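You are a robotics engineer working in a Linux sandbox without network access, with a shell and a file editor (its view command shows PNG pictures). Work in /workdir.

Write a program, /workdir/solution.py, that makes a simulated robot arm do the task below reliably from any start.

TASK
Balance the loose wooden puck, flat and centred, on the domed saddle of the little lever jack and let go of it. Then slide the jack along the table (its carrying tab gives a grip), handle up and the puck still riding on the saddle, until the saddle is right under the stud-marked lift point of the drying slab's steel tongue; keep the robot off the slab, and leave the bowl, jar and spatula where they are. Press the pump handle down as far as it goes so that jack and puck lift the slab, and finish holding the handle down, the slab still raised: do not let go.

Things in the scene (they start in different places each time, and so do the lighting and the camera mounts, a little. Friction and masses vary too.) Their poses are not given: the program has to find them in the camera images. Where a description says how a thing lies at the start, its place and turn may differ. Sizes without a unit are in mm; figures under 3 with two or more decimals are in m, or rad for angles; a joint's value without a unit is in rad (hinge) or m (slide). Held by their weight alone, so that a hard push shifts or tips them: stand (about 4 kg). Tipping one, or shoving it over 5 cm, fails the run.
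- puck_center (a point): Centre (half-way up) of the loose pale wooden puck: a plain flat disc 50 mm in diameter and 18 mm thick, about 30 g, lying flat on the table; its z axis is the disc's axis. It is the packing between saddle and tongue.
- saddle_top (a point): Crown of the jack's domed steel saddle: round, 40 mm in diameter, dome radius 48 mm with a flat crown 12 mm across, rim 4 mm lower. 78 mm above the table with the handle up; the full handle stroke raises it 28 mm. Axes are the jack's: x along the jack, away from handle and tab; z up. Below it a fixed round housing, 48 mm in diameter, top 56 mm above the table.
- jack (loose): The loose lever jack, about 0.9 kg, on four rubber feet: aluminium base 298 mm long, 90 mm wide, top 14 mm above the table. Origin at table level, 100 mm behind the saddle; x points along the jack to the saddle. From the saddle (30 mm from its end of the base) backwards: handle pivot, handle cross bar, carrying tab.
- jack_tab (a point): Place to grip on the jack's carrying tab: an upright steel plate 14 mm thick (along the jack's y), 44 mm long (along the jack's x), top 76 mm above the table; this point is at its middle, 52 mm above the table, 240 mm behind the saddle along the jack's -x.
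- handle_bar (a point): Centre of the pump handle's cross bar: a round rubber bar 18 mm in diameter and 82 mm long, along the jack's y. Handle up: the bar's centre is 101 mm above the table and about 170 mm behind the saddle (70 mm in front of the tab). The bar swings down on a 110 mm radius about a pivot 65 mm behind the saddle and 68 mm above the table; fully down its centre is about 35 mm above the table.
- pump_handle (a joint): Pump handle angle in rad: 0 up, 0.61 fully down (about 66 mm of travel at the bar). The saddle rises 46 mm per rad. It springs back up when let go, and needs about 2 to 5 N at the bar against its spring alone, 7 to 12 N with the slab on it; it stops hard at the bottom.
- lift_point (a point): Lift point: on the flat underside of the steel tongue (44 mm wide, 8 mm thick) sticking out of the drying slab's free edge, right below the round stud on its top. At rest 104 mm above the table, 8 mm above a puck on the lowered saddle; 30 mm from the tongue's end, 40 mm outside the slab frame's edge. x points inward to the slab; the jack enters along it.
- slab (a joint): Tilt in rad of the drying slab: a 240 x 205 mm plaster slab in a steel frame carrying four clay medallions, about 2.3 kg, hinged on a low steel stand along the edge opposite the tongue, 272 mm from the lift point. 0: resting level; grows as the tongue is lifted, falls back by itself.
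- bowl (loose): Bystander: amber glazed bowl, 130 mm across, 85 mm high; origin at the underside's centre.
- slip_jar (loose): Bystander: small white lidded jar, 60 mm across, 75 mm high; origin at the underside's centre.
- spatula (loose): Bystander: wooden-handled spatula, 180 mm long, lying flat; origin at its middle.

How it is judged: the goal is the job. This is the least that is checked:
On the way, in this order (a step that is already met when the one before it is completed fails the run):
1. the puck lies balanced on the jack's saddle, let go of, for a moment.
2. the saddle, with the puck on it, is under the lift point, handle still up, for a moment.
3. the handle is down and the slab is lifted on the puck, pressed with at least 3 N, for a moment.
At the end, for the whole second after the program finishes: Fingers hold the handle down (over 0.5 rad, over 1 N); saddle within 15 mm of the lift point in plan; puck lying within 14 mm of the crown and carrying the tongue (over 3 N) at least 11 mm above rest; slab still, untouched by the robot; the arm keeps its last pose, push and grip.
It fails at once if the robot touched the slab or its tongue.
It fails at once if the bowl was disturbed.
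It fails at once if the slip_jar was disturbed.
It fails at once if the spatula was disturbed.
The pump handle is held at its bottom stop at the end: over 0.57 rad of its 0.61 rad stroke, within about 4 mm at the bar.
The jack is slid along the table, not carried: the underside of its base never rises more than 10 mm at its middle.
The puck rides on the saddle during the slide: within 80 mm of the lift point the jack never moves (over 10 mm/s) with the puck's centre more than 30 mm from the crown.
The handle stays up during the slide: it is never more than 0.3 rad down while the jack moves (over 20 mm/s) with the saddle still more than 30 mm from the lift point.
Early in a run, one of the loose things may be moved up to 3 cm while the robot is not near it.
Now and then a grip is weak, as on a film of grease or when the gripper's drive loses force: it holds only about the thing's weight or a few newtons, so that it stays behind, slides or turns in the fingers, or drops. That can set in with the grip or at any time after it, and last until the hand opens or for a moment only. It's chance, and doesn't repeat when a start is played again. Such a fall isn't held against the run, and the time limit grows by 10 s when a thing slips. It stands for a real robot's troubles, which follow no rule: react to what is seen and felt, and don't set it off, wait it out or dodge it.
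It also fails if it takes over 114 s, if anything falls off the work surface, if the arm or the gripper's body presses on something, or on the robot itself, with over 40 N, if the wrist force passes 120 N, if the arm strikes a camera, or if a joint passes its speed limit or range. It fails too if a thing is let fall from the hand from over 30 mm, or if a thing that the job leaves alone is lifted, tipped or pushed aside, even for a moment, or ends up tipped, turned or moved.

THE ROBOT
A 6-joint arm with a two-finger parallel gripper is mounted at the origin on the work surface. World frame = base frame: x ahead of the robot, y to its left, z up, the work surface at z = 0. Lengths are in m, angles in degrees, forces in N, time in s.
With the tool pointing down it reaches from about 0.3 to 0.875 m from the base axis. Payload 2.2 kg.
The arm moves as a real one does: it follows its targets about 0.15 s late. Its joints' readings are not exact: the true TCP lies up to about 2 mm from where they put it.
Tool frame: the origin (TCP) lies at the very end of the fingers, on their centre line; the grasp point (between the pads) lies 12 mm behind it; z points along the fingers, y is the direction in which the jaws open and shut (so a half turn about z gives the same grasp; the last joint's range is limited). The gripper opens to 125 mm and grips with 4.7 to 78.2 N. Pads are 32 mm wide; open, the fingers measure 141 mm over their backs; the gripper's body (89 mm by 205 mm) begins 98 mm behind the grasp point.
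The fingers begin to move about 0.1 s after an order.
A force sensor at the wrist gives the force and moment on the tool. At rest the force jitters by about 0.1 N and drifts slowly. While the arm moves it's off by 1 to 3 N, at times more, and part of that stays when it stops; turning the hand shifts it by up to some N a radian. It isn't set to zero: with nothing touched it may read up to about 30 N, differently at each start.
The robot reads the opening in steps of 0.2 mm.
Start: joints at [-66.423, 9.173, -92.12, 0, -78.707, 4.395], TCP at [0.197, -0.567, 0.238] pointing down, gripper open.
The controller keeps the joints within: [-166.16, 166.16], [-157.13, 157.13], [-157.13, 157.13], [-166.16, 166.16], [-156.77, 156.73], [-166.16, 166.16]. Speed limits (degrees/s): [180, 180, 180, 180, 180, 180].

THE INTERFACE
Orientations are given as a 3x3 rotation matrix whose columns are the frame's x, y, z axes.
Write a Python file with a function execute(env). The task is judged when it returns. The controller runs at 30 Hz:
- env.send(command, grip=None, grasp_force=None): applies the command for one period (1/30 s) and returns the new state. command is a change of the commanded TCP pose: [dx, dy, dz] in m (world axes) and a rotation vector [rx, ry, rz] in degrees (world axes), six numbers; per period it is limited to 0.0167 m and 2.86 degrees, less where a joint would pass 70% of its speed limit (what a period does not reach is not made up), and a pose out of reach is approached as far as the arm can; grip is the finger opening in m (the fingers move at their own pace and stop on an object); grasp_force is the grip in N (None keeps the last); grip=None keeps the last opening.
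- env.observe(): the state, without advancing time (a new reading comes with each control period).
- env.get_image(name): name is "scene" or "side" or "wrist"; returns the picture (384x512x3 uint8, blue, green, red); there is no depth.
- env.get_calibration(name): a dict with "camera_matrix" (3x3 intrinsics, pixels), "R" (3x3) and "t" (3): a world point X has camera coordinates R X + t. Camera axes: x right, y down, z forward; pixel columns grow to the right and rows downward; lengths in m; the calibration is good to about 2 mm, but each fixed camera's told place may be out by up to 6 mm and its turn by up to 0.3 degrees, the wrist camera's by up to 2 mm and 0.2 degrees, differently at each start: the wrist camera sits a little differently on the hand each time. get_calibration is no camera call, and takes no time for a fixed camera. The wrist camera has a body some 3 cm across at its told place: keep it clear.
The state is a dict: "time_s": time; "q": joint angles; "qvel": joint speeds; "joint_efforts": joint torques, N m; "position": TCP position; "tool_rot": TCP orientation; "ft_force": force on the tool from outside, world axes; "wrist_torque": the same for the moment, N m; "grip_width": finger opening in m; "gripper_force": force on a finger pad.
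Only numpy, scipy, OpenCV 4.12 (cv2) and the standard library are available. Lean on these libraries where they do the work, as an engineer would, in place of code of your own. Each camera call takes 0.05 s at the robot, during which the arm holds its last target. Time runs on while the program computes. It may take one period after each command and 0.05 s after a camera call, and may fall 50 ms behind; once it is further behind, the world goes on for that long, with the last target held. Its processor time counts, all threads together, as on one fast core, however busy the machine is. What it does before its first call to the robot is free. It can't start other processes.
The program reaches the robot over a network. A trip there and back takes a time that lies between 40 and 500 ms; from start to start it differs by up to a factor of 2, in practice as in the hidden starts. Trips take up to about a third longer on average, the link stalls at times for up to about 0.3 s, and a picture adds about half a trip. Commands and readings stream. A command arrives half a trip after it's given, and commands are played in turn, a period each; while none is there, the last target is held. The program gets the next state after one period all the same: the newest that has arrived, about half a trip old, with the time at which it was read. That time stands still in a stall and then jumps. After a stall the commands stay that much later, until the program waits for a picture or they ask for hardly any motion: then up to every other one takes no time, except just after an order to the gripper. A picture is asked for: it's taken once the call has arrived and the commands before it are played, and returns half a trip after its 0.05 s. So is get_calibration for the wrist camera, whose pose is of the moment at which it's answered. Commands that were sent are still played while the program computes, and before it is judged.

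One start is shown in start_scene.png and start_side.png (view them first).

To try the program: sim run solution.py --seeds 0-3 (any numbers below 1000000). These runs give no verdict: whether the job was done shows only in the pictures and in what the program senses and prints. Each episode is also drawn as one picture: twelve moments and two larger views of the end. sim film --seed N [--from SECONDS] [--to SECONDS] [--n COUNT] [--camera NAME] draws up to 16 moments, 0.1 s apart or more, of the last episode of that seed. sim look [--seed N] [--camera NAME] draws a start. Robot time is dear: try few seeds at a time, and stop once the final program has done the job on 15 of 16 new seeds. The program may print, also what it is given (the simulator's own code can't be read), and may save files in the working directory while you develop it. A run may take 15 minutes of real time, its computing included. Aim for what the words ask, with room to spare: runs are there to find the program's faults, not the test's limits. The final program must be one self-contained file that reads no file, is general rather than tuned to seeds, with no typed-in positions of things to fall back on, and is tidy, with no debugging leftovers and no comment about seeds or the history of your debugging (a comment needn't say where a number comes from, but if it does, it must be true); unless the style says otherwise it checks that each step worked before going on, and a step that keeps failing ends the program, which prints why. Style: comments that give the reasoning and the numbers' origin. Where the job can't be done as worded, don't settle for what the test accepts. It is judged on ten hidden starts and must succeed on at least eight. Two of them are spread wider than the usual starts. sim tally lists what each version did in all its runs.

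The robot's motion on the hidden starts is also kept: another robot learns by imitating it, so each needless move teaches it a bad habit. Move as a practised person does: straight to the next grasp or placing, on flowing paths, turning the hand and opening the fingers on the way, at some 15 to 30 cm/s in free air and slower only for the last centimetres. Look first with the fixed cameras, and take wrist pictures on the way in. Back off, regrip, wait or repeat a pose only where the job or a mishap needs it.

View /workdir/start_scene.png

View /workdir/start_side.png

```bash
cd /workdir; ls -la; sim --help; sim run --help; sim look --help; sim film --help; nproc; python3 -c "import cv2,scipy,numpy;print(cv2.__version__,scipy.__version__,numpy.__version__)"
```

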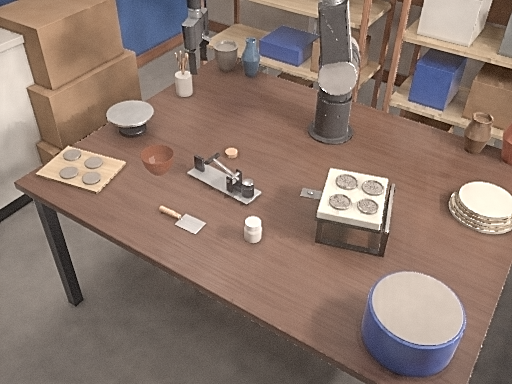

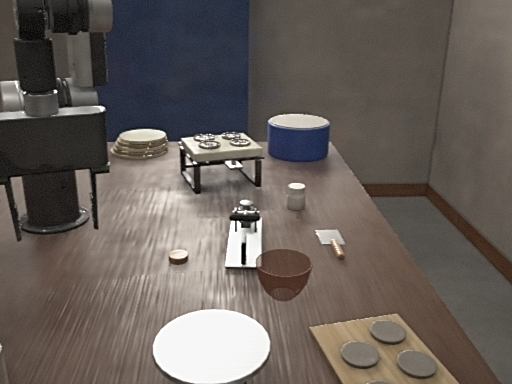

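```text
total 588
drwxr-xr-x  3 agent agent   4096 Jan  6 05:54 .
drwxr-xr-x 23 root  root    4096 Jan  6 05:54 ..
drwxr-xr-x  2 agent agent   4096 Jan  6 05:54 pics
-rw-r--r--  1 agent agent 317825 Jan  1  1970 start_scene.png
-rw-r--r--  1 agent agent 267625 Jan  1  1970 start_side.png
usage: sim [-h] {run,look,film,tally} ...

positional arguments:
  {run,look,film,tally}

options:
  -h, --help            show this help message and exit
usage: sim run [-h] [--seeds SEEDS] [--film] program

positional arguments:
  program

options:
  -h, --help     show this help message and exit
  --seeds SEEDS
  --film
usage: sim look [-h] [--seed SEED] [--camera CAMERA]

options:
  -h, --help       show this help message and exit
  --seed SEED
  --camera CAMERA
usage: sim film [-h] [--seed SEED] [--from START] [--to STOP] [--n N]
                [--camera CAMERA]

options:
  -h, --help       show this help message and exit
  --seed SEED
  --from START
  --to STOP
  --n N
  --camera CAMERA
4
4.12.0 1.16.1 2.3.5
```

```bash
cd /workdir; for s in 0 1 2 3 4 5; do sim look --seed $s; done; sim look --seed 0 --camera wrist; ls -la pics; sim tally
```

```text
picture: /workdir/pics/look_1.png
picture: /workdir/pics/look_2.png
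picture: /workdir/pics/look_3.png
picture: /workdir/pics/look_4.png
picture: /workdir/pics/look_5.png
picture: /workdir/pics/look_6.png
picture: /workdir/pics/look_7.png
total 2140
drwxr-xr-x 2 agent agent   4096 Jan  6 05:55 .
drwxr-xr-x 3 agent agent   4096 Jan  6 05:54 ..
-rw-r--r-- 1 agent agent 319268 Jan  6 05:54 look_1.png
-rw-r--r-- 1 agent agent 311438 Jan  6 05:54 look_2.png
-rw-r--r-- 1 agent agent 321145 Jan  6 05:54 look_3.png
-rw-r--r-- 1 agent agent 322420 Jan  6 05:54 look_4.png
-rw-r--r-- 1 agent agent 320198 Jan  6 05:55 look_5.png
-rw-r--r-- 1 agent agent 317393 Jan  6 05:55 look_6.png
-rw-r--r-- 1 agent agent 257886 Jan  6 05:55 look_7.png
no runs yet
```

```bash
cd /workdir; python3 -c "
import cv2,numpy as np
im=[cv2.imread(f'pics/look_{i}.png') for i in range(1,7)]
print(im[0].shape)
cv2.imwrite('m.png',np.vstack([np.hstack(im[:3]),np.hstack(im[3:])]))"
```

View /workdir/m.png

View /workdir/pics/look_7.png

```text
(384, 512, 3)
```

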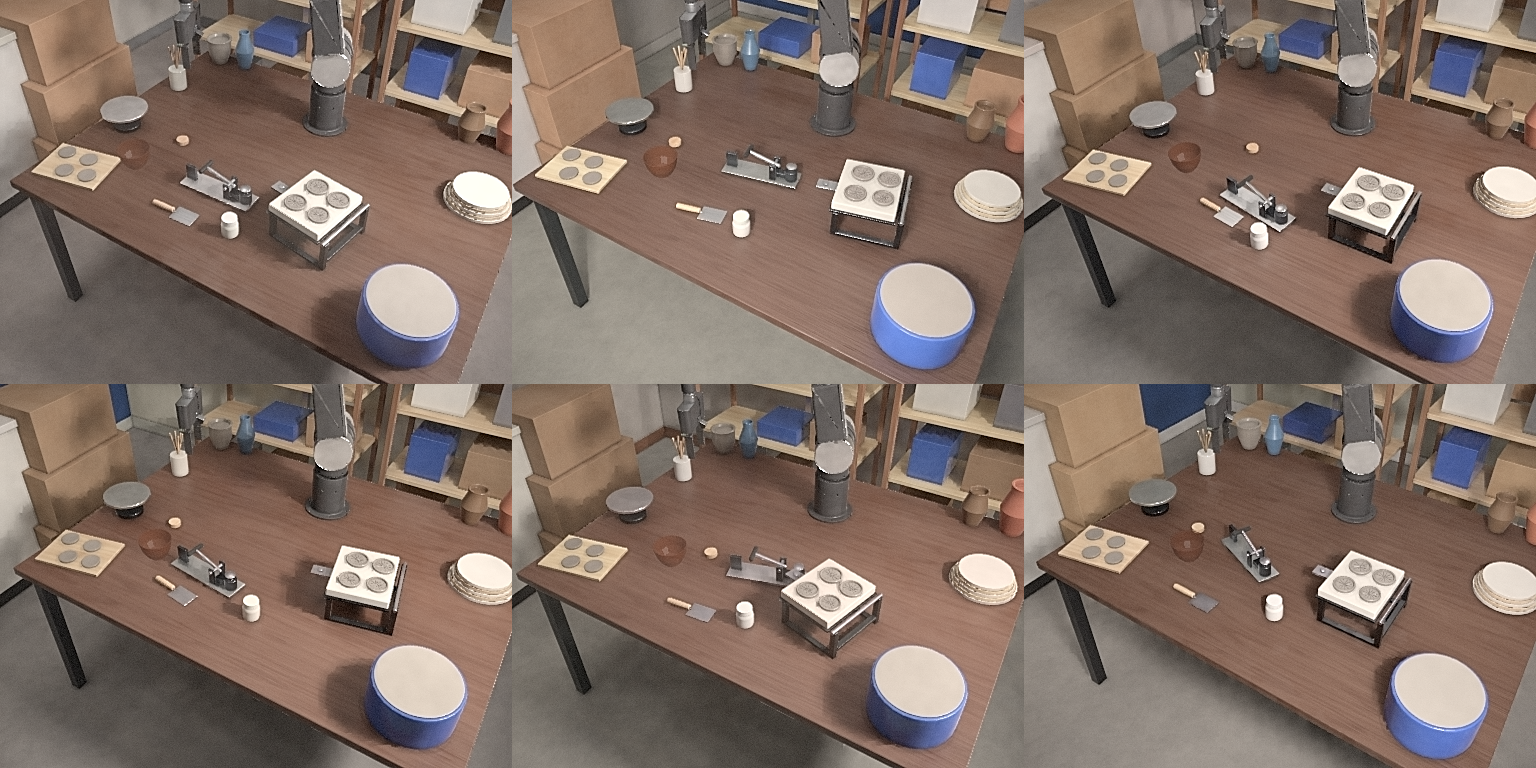

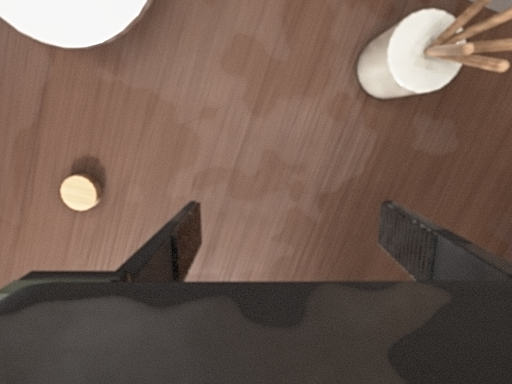

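```bash
cd /workdir; mkdir -p data; cat > probe0.py <<'E'
import numpy as np, pickle, time, os
def execute(env):
    s=env.observe(); d={'s':s}
    for c in ['scene','side','wrist']:
        d[c]=(env.get_image(c),env.get_calibration(c)); print(c,d[c][1],env.observe()['time_s'])
    print(s)
    n=len(os.listdir('data'))
    pickle.dump(d,open(f'data/p0_{n}.pkl','wb'))
E
sim run probe0.py --seeds 0; ls data pics
```

```text
seed 0: ran (2.83 s)
  peaks (forces smoothed over 0.04 s; joint_speed as a share of its limit): {'wrist_N': 0.85, 'joint_speed': 0.0}
  printed:
    scene {'camera_matrix': array([[520.96221671,   0.        , 256.64705164],
           [  0.        , 520.96221671, 186.29195545],
           [  0.        ,   0.        ,   1.        ]]), 'R': array([[-0.53258024,  0.84634175,  0.00799565],
           [ 0.55422746,  0.3558692 , -0.75245534],
           [-0.63967978, -0.39631144, -0.65859474]]), 't': array([ 0.2891533 , -0.27003232,  2.30005119])} 0.3167
    side {'camera_matrix': array([[522.76509292,   0.        , 259.11049133],
           [  0.        , 522.76509292, 184.56542926],
           [  0.        ,   0.        ,   1.        ]]), 'R': array([[ 0.9970013 , -0.07681828,  0.00934636],
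           [-0.01673767, -0.33198325, -0.94313677],
           [ 0.07555298,  0.94015215, -0.33227349]]), 't': array([-0.60726579,  0.10435229,  1.54952213])} 0.725
    wrist {'camera_matrix': array([[302.99858591,   0.        , 258.10445958],
           [  0.        , 302.99858591, 187.97543565],
           [  0.        ,   0.        ,   1.        ]]), 'R': array([[-0.94436179, -0.32890689, -0.00103709],
           [-0.32073988,  0.92020504,  0.22438497],
           [-0.07284743,  0.21223323, -0.97450003]]), 't': array([0.02165005, 0.54918519, 0.57048368])} 1.3917
    {'time_s': 0.0, 'q': array([-66.41970059,   9.5270809 , -92.68810136,   0.13475181,
           -78.69069439,   4.39189785]), 'qvel': array([ 0.02080486,  0.35869355, -0.72606044,  0.08562189, -0.23809546,
            0.01830512]), 'joint_efforts': array([ 1.55115701e-02, -3.97221224e+01,  2.99222759e+01, -1.80802745e+00,
           -1.30184185e-01,  7.57427435e-03]), 'position': array([ 0.19581218, -0.56121348,  0.2294143 ]), 'tool_rot': array([[ 0.32818906, -0.94460267, -0.00421063],
           [-0.94447756, -0.32821429,  0.01541178],
           [-0.01594   , -0.00108114, -0.99987237]]), 'ft_force': array([  3.7797292 ,   7.31012802, -12.24736577]), 'wrist_torque': array([ 0.23513998, -0.01288685,  0.06583476]), 'gripper_force': 0.0, 'grip_width': 0.12509499999999998}
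1 run
data:
p0_0.pkl

pics:
look_1.png
look_2.png
look_3.png
look_4.png
look_5.png
look_6.png
look_7.png
```

```bash
cd /workdir; cat > tools.py <<'E'
import numpy as np, cv2, pickle
np.set_printoptions(precision=4,suppress=True,linewidth=150)
def ortho(img,cal,z,x0=0.2,x1=1.0,y0=-0.6,y1=0.6,res=0.001):
    xs=np.arange(x0,x1,res); ys=np.arange(y0,y1,res)
    X,Y=np.meshgrid(xs,ys,indexing='ij')
    P=np.stack([X,Y,np.full_like(X,z)],-1)@cal['R'].T+cal['t']
    p=P@cal['camera_matrix'].T
    return cv2.remap(img,(p[...,0]/p[...,2]).astype('f4'),(p[...,1]/p[...,2]).astype('f4'),cv2.INTER_CUBIC)
def back(cal,u,v,z):
    C=-cal['R'].T@cal['t']; d=cal['R'].T@np.linalg.solve(cal['camera_matrix'],[u,v,1])
    return C+d*(z-C[2])/d[2]
E
python3 -c "
from tools import *
d=pickle.load(open('data/p0_0.pkl','rb'))
for c in ['scene','side','wrist']:
    cal=d[c][1]; print(-cal['R'].T@cal['t'])
s=d['s'];cal=d['wrist'][1]
print(s['tool_rot'].T@(-cal['R'].T@cal['t']-s['position']), s['tool_rot'].T@cal['R'].T)
c=d['scene'][1]
print(back(c,182,140,.018),back(c,245,188,.078),back(c,186,168,.076),back(c,280,186,.115))
a=cv2.resize(d['scene'][0][110:280,100:390],None,fx=4,fy=4,interpolation=cv2.INTER_CUBIC)
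b=cv2.resize(d['side'][0][120:310,90:380],None,fx=4,fy=4,interpolation=cv2.INTER_CUBIC)
cv2.imwrite('m.png',np.vstack([a,b]))
"
```

View /workdir/m.png

```text
[1.775  0.7629 1.3093]
[ 0.4901 -1.4688  0.619 ]
[ 0.2381 -0.6193  0.4327]
[ 0.0655 -0.0211 -0.2044] [[ 0.0007 -0.978  -0.2088]
 [ 1.      0.0007  0.0002]
 [-0.0001 -0.2088  0.978 ]]
[ 0.4407 -0.4333  0.018 ] [ 0.6094 -0.0081  0.078 ] [ 0.6319 -0.2568  0.076 ] [0.5697 0.1119 0.115 ]
```

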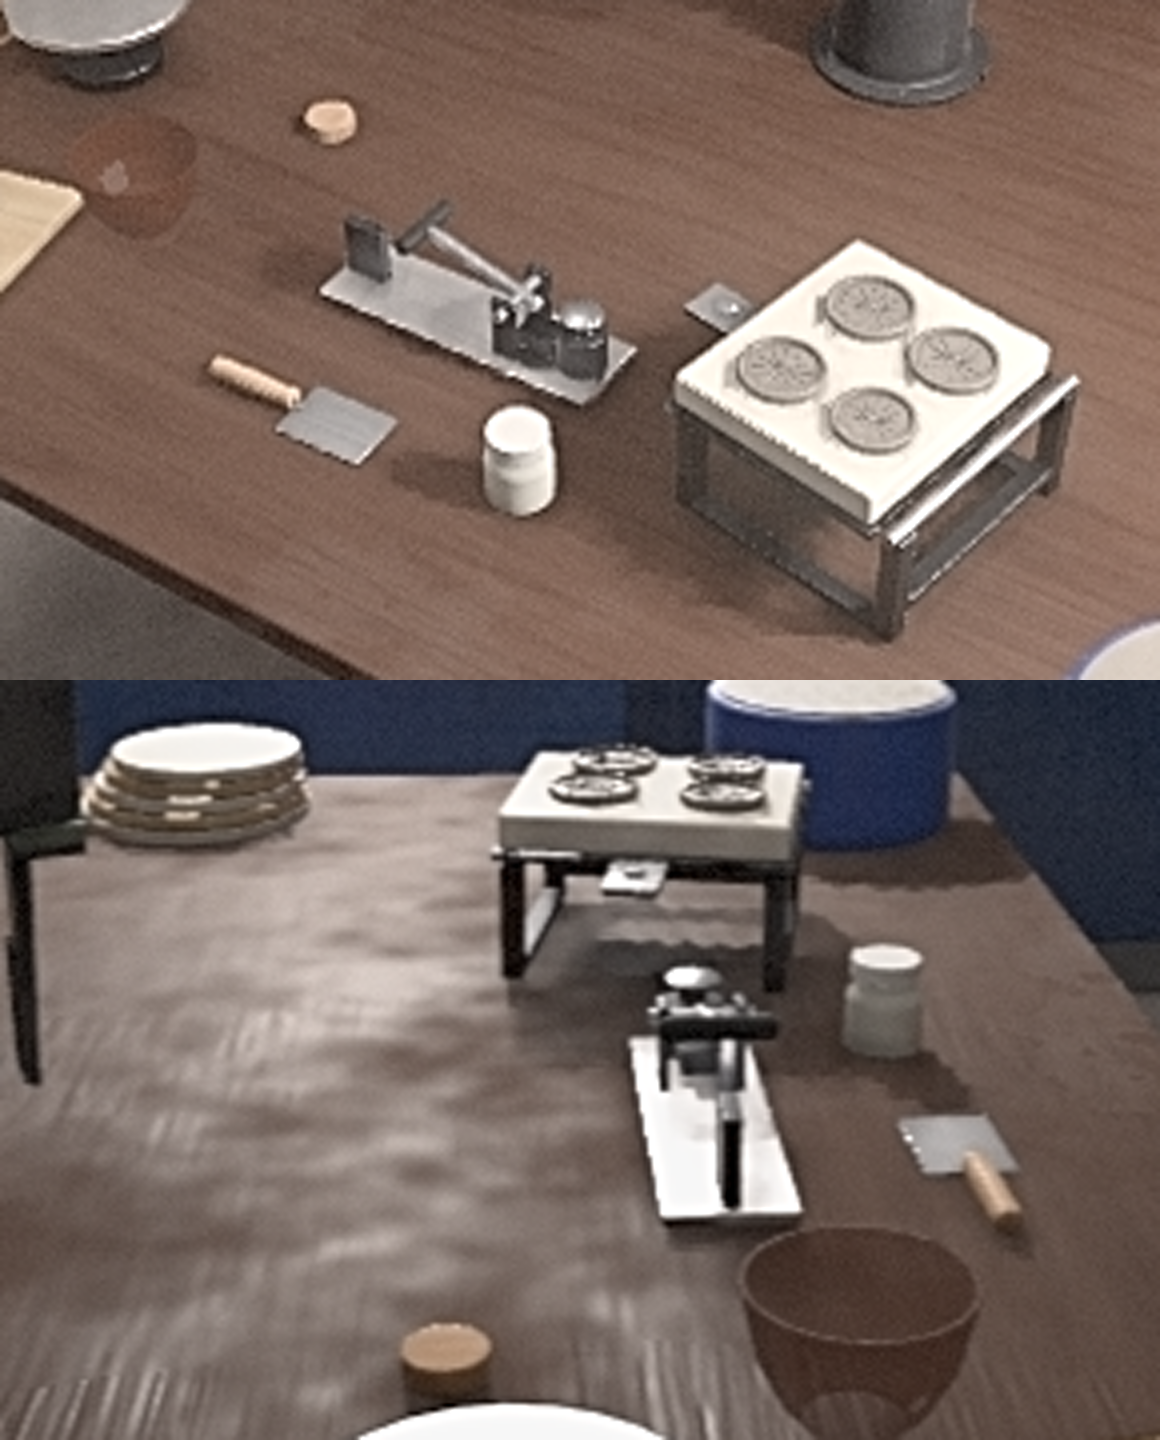

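```bash
cd /workdir; cat > probe1.py <<'E'
import numpy as np, pickle, time, os
from scipy.spatial.transform import Rotation as Rot
def ori(yaw,pitch=0):
    # pitch>0: fingers lean forward (camera looks ahead)
    return Rot.from_euler('z',yaw,degrees=True)*Rot.from_euler('x',180,degrees=True)*Rot.from_euler('y',pitch,degrees=True)
def execute(env):
    log=[];pics=[]
    for i in range(10): s=env.send(np.zeros(6)); log.append((None,None,s))
    P=[np.array([0.197,-0.567,0.238]),ori(-66.423-4.395)]
    def go(p,R,T,grip=None):
        p0,R0=P; rv=(R*R0.inv()).as_rotvec(degrees=True); n=int(T*30); p=np.array(p); last=0
        for i in range(1,n+1):
            u=i/n; w=u**3*(10-15*u+6*u*u)
            s=env.send(np.r_[(p-p0)*(w-last),rv*(w-last)],grip=grip); last=w
            log.append((p0+(p-p0)*w,(Rot.from_rotvec(rv*w,degrees=True)*R0).as_matrix(),s))
        P[:]=[p,R]
        s0=env.observe(); 
        for i in range(25):
            s=env.send(np.zeros(6)); log.append((p,R.as_matrix(),s))
        im=env.get_image('wrist'); s=env.observe(); cal=env.get_calibration('wrist')
        pics.append((im,cal,s)); print(np.round((s['position']-p)*1000,1), np.round((Rot.from_matrix(s['tool_rot'])*R.inv()).as_rotvec(degrees=True),2),np.round(s['q']),np.round(s['ft_force'],1))
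    go([0.44,-0.433,0.12],ori(0),2)
    go([0.62,-0.15,0.2],ori(95),2.5)
    go([0.61,-0.01,0.125],ori(95),1.5)
    go([0.63,-0.25,0.12],ori(95,25),2)
    go([0.58,0.05,0.2],ori(95,25),2)
    go([0.57,0.15,0.22],ori(95,0),2)
    go([0.52,0.0,0.17],ori(45,40),2)
    go([0.50,-0.13,0.12],ori(0,30),2)
    pickle.dump((log,pics),open('data/p1.pkl','wb'))
E
sim run probe1.py --seeds 0; python3 -c "
from tools import *
log,pics=pickle.load(open('data/p1.pkl','rb'))
im=[p[0] for p in pics]+[pics[0][0]*0]
cv2.imwrite('m.png',np.vstack([np.hstack(im[i:i+3]) for i in (0,3,6)]))
for im,cal,s in pics: print(s['tool_rot'].T@(-cal['R'].T@cal['t']-s['position']), (s['tool_rot'].T@cal['R'].T)[:,2])
for p,R,s in log[:110:2]: print(round(s['time_s'],3),p,s['position'],s['ft_force'])
"
```

View /workdir/m.png

```text
seed 0: ran (30.1 s)
  peaks (forces smoothed over 0.04 s; joint_speed as a share of its limit): {'wrist_N': 1.1, 'joint_speed': 0.36}
  printed:
    [0.2 0.3 0.5] [-0.  0.  0.] [-40.  16. -97.  -0. -67. -40.] [ -3.7   4.1 -12.8]
    [0.2 0.3 0.5] [0. 0. 0.] [  -9.   16.  -89.    0.  -76. -104.] [ -0.7  -5.7 -12.9]
    [0.2 0.3 0.5] [-0. -0. -0.] [  3.  15. -97.  -0. -67. -92.] [ -0.7  -5.8 -12.6]
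    [0.2 0.3 0.5] [-0.  0. -0.] [ -30.   38.  -68.   20.  -88. -128.] [ -0.8  -4.8 -15.3]
    [0.2 0.3 0.5] [-0. -0.  0.] [  -7.   13.  -93.   25.  -80. -108.] [ -0.7  -4.9 -15.5]
    [0.2 0.3 0.5] [-0. -0. -0.] [ 19.   8. -95.  -0. -77. -76.] [ -0.7  -5.8 -12.8]
    [0.2 0.3 0.5] [-0.  0.  0.] [ -23.  -14. -128.   45.  -58.  -90.] [ -3.    0.1 -16.5]
    [0.2 0.3 0.5] [-0.  0.  0.] [ -15.  -23. -139.   13.  -36.  -24.] [ -2.6   4.3 -15.5]
seed 0 drawn, picture: /workdir/pics/film_2_0.png
1 run
[ 0.0656 -0.0212 -0.2047] [-0.2083  0.0002  0.9781]
[ 0.0656 -0.0212 -0.2047] [-0.2083  0.0002  0.9781]
[ 0.0656 -0.0212 -0.2047] [-0.2083  0.0002  0.9781]
[ 0.0656 -0.0212 -0.2047] [-0.2083  0.0002  0.9781]
[ 0.0656 -0.0212 -0.2047] [-0.2083  0.0002  0.9781]
[ 0.0656 -0.0212 -0.2047] [-0.2083  0.0002  0.9781]
[ 0.0656 -0.0212 -0.2047] [-0.2083  0.0002  0.9781]
[ 0.0656 -0.0212 -0.2047] [-0.2083  0.0002  0.9781]
0.0 None [ 0.1958 -0.5612  0.2294] [  3.7797   7.3101 -12.2474]
0.0 None [ 0.1958 -0.5612  0.2294] [  3.7797   7.3101 -12.2474]
0.05 None [ 0.1956 -0.5609  0.2289] [  3.8995   7.5229 -12.9729]
0.108 None [ 0.1957 -0.561   0.2291] [  3.4292   7.5458 -12.5682]
0.167 None [ 0.1958 -0.5612  0.2294] [  3.8202   7.3334 -12.0857]
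0.242 [ 0.197 -0.567  0.238] [ 0.1956 -0.5609  0.229 ] [  3.3812   7.521  -13.0866]
0.317 [ 0.1973 -0.5668  0.2379] [ 0.1957 -0.5611  0.2292] [  3.4983   7.3181 -12.445 ]
0.367 [ 0.1982 -0.5663  0.2374] [ 0.1958 -0.5612  0.2293] [  3.4618   7.1321 -12.4734]
0.433 [ 0.2002 -0.5652  0.2364] [ 0.1957 -0.561   0.229 ] [  3.4191   7.2795 -12.8518]
0.517 [ 0.2035 -0.5634  0.2349] [ 0.1957 -0.5611  0.2292] [  3.7033   7.2499 -12.8227]
0.567 [ 0.2082 -0.5608  0.2326] [ 0.1957 -0.5611  0.2293] [  3.5354   7.1293 -12.6888]
0.633 [ 0.2144 -0.5574  0.2296] [ 0.1957 -0.561   0.229 ] [  3.4613   7.4965 -13.0648]
0.7 [ 0.2222 -0.5531  0.2258] [ 0.1957 -0.561   0.2292] [  3.0306   7.1125 -12.9866]
0.775 [ 0.2314 -0.548   0.2213] [ 0.1967 -0.5612  0.2304] [  2.106    7.6775 -12.3646]
0.85 [ 0.2422 -0.5421  0.2161] [ 0.2    -0.5618  0.232 ] [  2.963    6.4977 -12.3328]
0.908 [ 0.2541 -0.5355  0.2103] [ 0.2039 -0.5617  0.2328] [  2.69     6.6719 -13.0789]
0.975 [ 0.2672 -0.5283  0.2039] [ 0.2094 -0.5603  0.2324] [  2.056    6.7985 -12.3871]
1.033 [ 0.2812 -0.5206  0.1971] [ 0.2142 -0.5578  0.2304] [  2.7052   7.7929 -11.4301]
1.1 [ 0.2959 -0.5125  0.19  ] [ 0.221  -0.5538  0.227 ] [  1.9477   7.1013 -12.8925]
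1.175 [ 0.3109 -0.5042  0.1827] [ 0.2309 -0.5484  0.2222] [  1.9588   6.4321 -12.3831]
1.233 [ 0.3261 -0.4958  0.1753] [ 0.2398 -0.5435  0.2178] [  1.57     7.7267 -12.8617]
1.3 [ 0.3411 -0.4875  0.168 ] [ 0.2514 -0.5371  0.2127] [ -0.5202   7.1046 -13.1925]
1.367 [ 0.3558 -0.4794  0.1609] [ 0.2642 -0.5305  0.2073] [  0.6905   9.5281 -13.2778]
1.45 [ 0.3698 -0.4717  0.1541] [ 0.2814 -0.5211  0.1991] [  0.2015   5.6127 -12.6808]
1.5 [ 0.3829 -0.4645  0.1477] [ 0.2922 -0.515   0.1938] [  0.5985   8.4801 -12.8143]
1.567 [ 0.3948 -0.4579  0.1419] [ 0.307  -0.5068  0.1866] [ -1.2597   7.1155 -12.5764]
1.642 [ 0.4056 -0.452   0.1367] [ 0.3239 -0.4975  0.1784] [ -0.2143   7.0712 -10.2845]
1.708 [ 0.4148 -0.4469  0.1322] [ 0.3389 -0.4892  0.1711] [ -0.1845   7.2713 -13.1581]
1.775 [ 0.4226 -0.4426  0.1284] [ 0.3535 -0.481   0.164 ] [ -2.1604   7.9649 -13.6411]
1.833 [ 0.4288 -0.4392  0.1254] [ 0.3658 -0.4741  0.1579] [ -1.7486   6.5347 -12.8545]
1.917 [ 0.4335 -0.4366  0.1231] [ 0.3821 -0.4648  0.1496] [ -0.6927   5.5307 -11.9886]
1.983 [ 0.4368 -0.4348  0.1216] [ 0.3932 -0.4572  0.1428] [ -2.5606   5.199  -12.8853]
2.042 [ 0.4388 -0.4337  0.1206] [ 0.4022 -0.4514  0.1375] [ -1.4742   5.8814 -13.6693]
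2.117 [ 0.4397 -0.4332  0.1201] [ 0.4128 -0.4456  0.1323] [ -3.4188   4.8041 -11.9438]
2.167 [ 0.44  -0.433  0.12 ] [ 0.4189 -0.4422  0.1294] [ -3.4275   4.9269 -13.5012]
2.242 [ 0.44  -0.433  0.12 ] [ 0.4264 -0.438   0.1258] [ -2.7347   4.1111 -12.7693]
2.317 [ 0.44  -0.433  0.12 ] [ 0.4319 -0.435   0.1231] [ -3.4689   5.7405 -12.0075]
2.367 [ 0.44  -0.433  0.12 ] [ 0.4347 -0.4338  0.122 ] [ -3.7564   4.6106 -13.4937]
2.45 [ 0.44  -0.433  0.12 ] [ 0.4378 -0.433   0.1211] [ -3.5088   4.7596 -13.1041]
2.508 [ 0.44  -0.433  0.12 ] [ 0.4389 -0.4327  0.1208] [ -3.9003   3.914  -13.3224]
2.575 [ 0.44  -0.433  0.12 ] [ 0.4395 -0.4327  0.1207] [ -3.7139   4.0006 -12.7744]
2.633 [ 0.44  -0.433  0.12 ] [ 0.4397 -0.4328  0.1207] [ -3.8472   4.1225 -12.7395]
2.708 [ 0.44  -0.433  0.12 ] [ 0.4397 -0.433   0.1207] [ -3.8175   4.0704 -12.8614]
2.783 [ 0.44  -0.433  0.12 ] [ 0.4398 -0.433   0.1207] [ -3.4749   4.0262 -13.1981]
2.85 [ 0.44  -0.433  0.12 ] [ 0.4398 -0.4329  0.1206] [ -3.8586   3.886  -12.8259]
2.917 [ 0.44  -0.433  0.12 ] [ 0.4399 -0.4329  0.1206] [ -3.6533   4.1015 -12.9487]
2.975 [ 0.44  -0.433  0.12 ] [ 0.44   -0.4329  0.1206] [ -3.8164   3.9014 -12.7716]
3.05 [ 0.44  -0.433  0.12 ] [ 0.4401 -0.4328  0.1205] [ -3.6769   3.9584 -12.8146]
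3.792 [ 0.44   -0.4329  0.12  ] [ 0.4402 -0.4327  0.1205] [ -3.6587   4.0593 -12.8207]
3.875 [ 0.4403 -0.4326  0.1201] [ 0.4402 -0.4327  0.1205] [ -3.6528   3.9365 -12.9204]
3.942 [ 0.4408 -0.4317  0.1204] [ 0.4402 -0.4327  0.1205] [ -3.7402   4.1057 -12.9796]
4.017 [ 0.4418 -0.4301  0.1208] [ 0.4402 -0.4327  0.1205] [ -3.8813   4.0785 -12.9227]
4.075 [ 0.4435 -0.4276  0.1215] [ 0.4402 -0.4327  0.1205] [ -3.7553   4.0548 -12.8147]
4.15 [ 0.4457 -0.424   0.1225] [ 0.4402 -0.4327  0.1205] [ -3.8886   4.1554 -12.7928]
4.208 [ 0.4487 -0.4194  0.1239] [ 0.4402 -0.4327  0.1205] [ -3.7341   3.7765 -12.7534]
```

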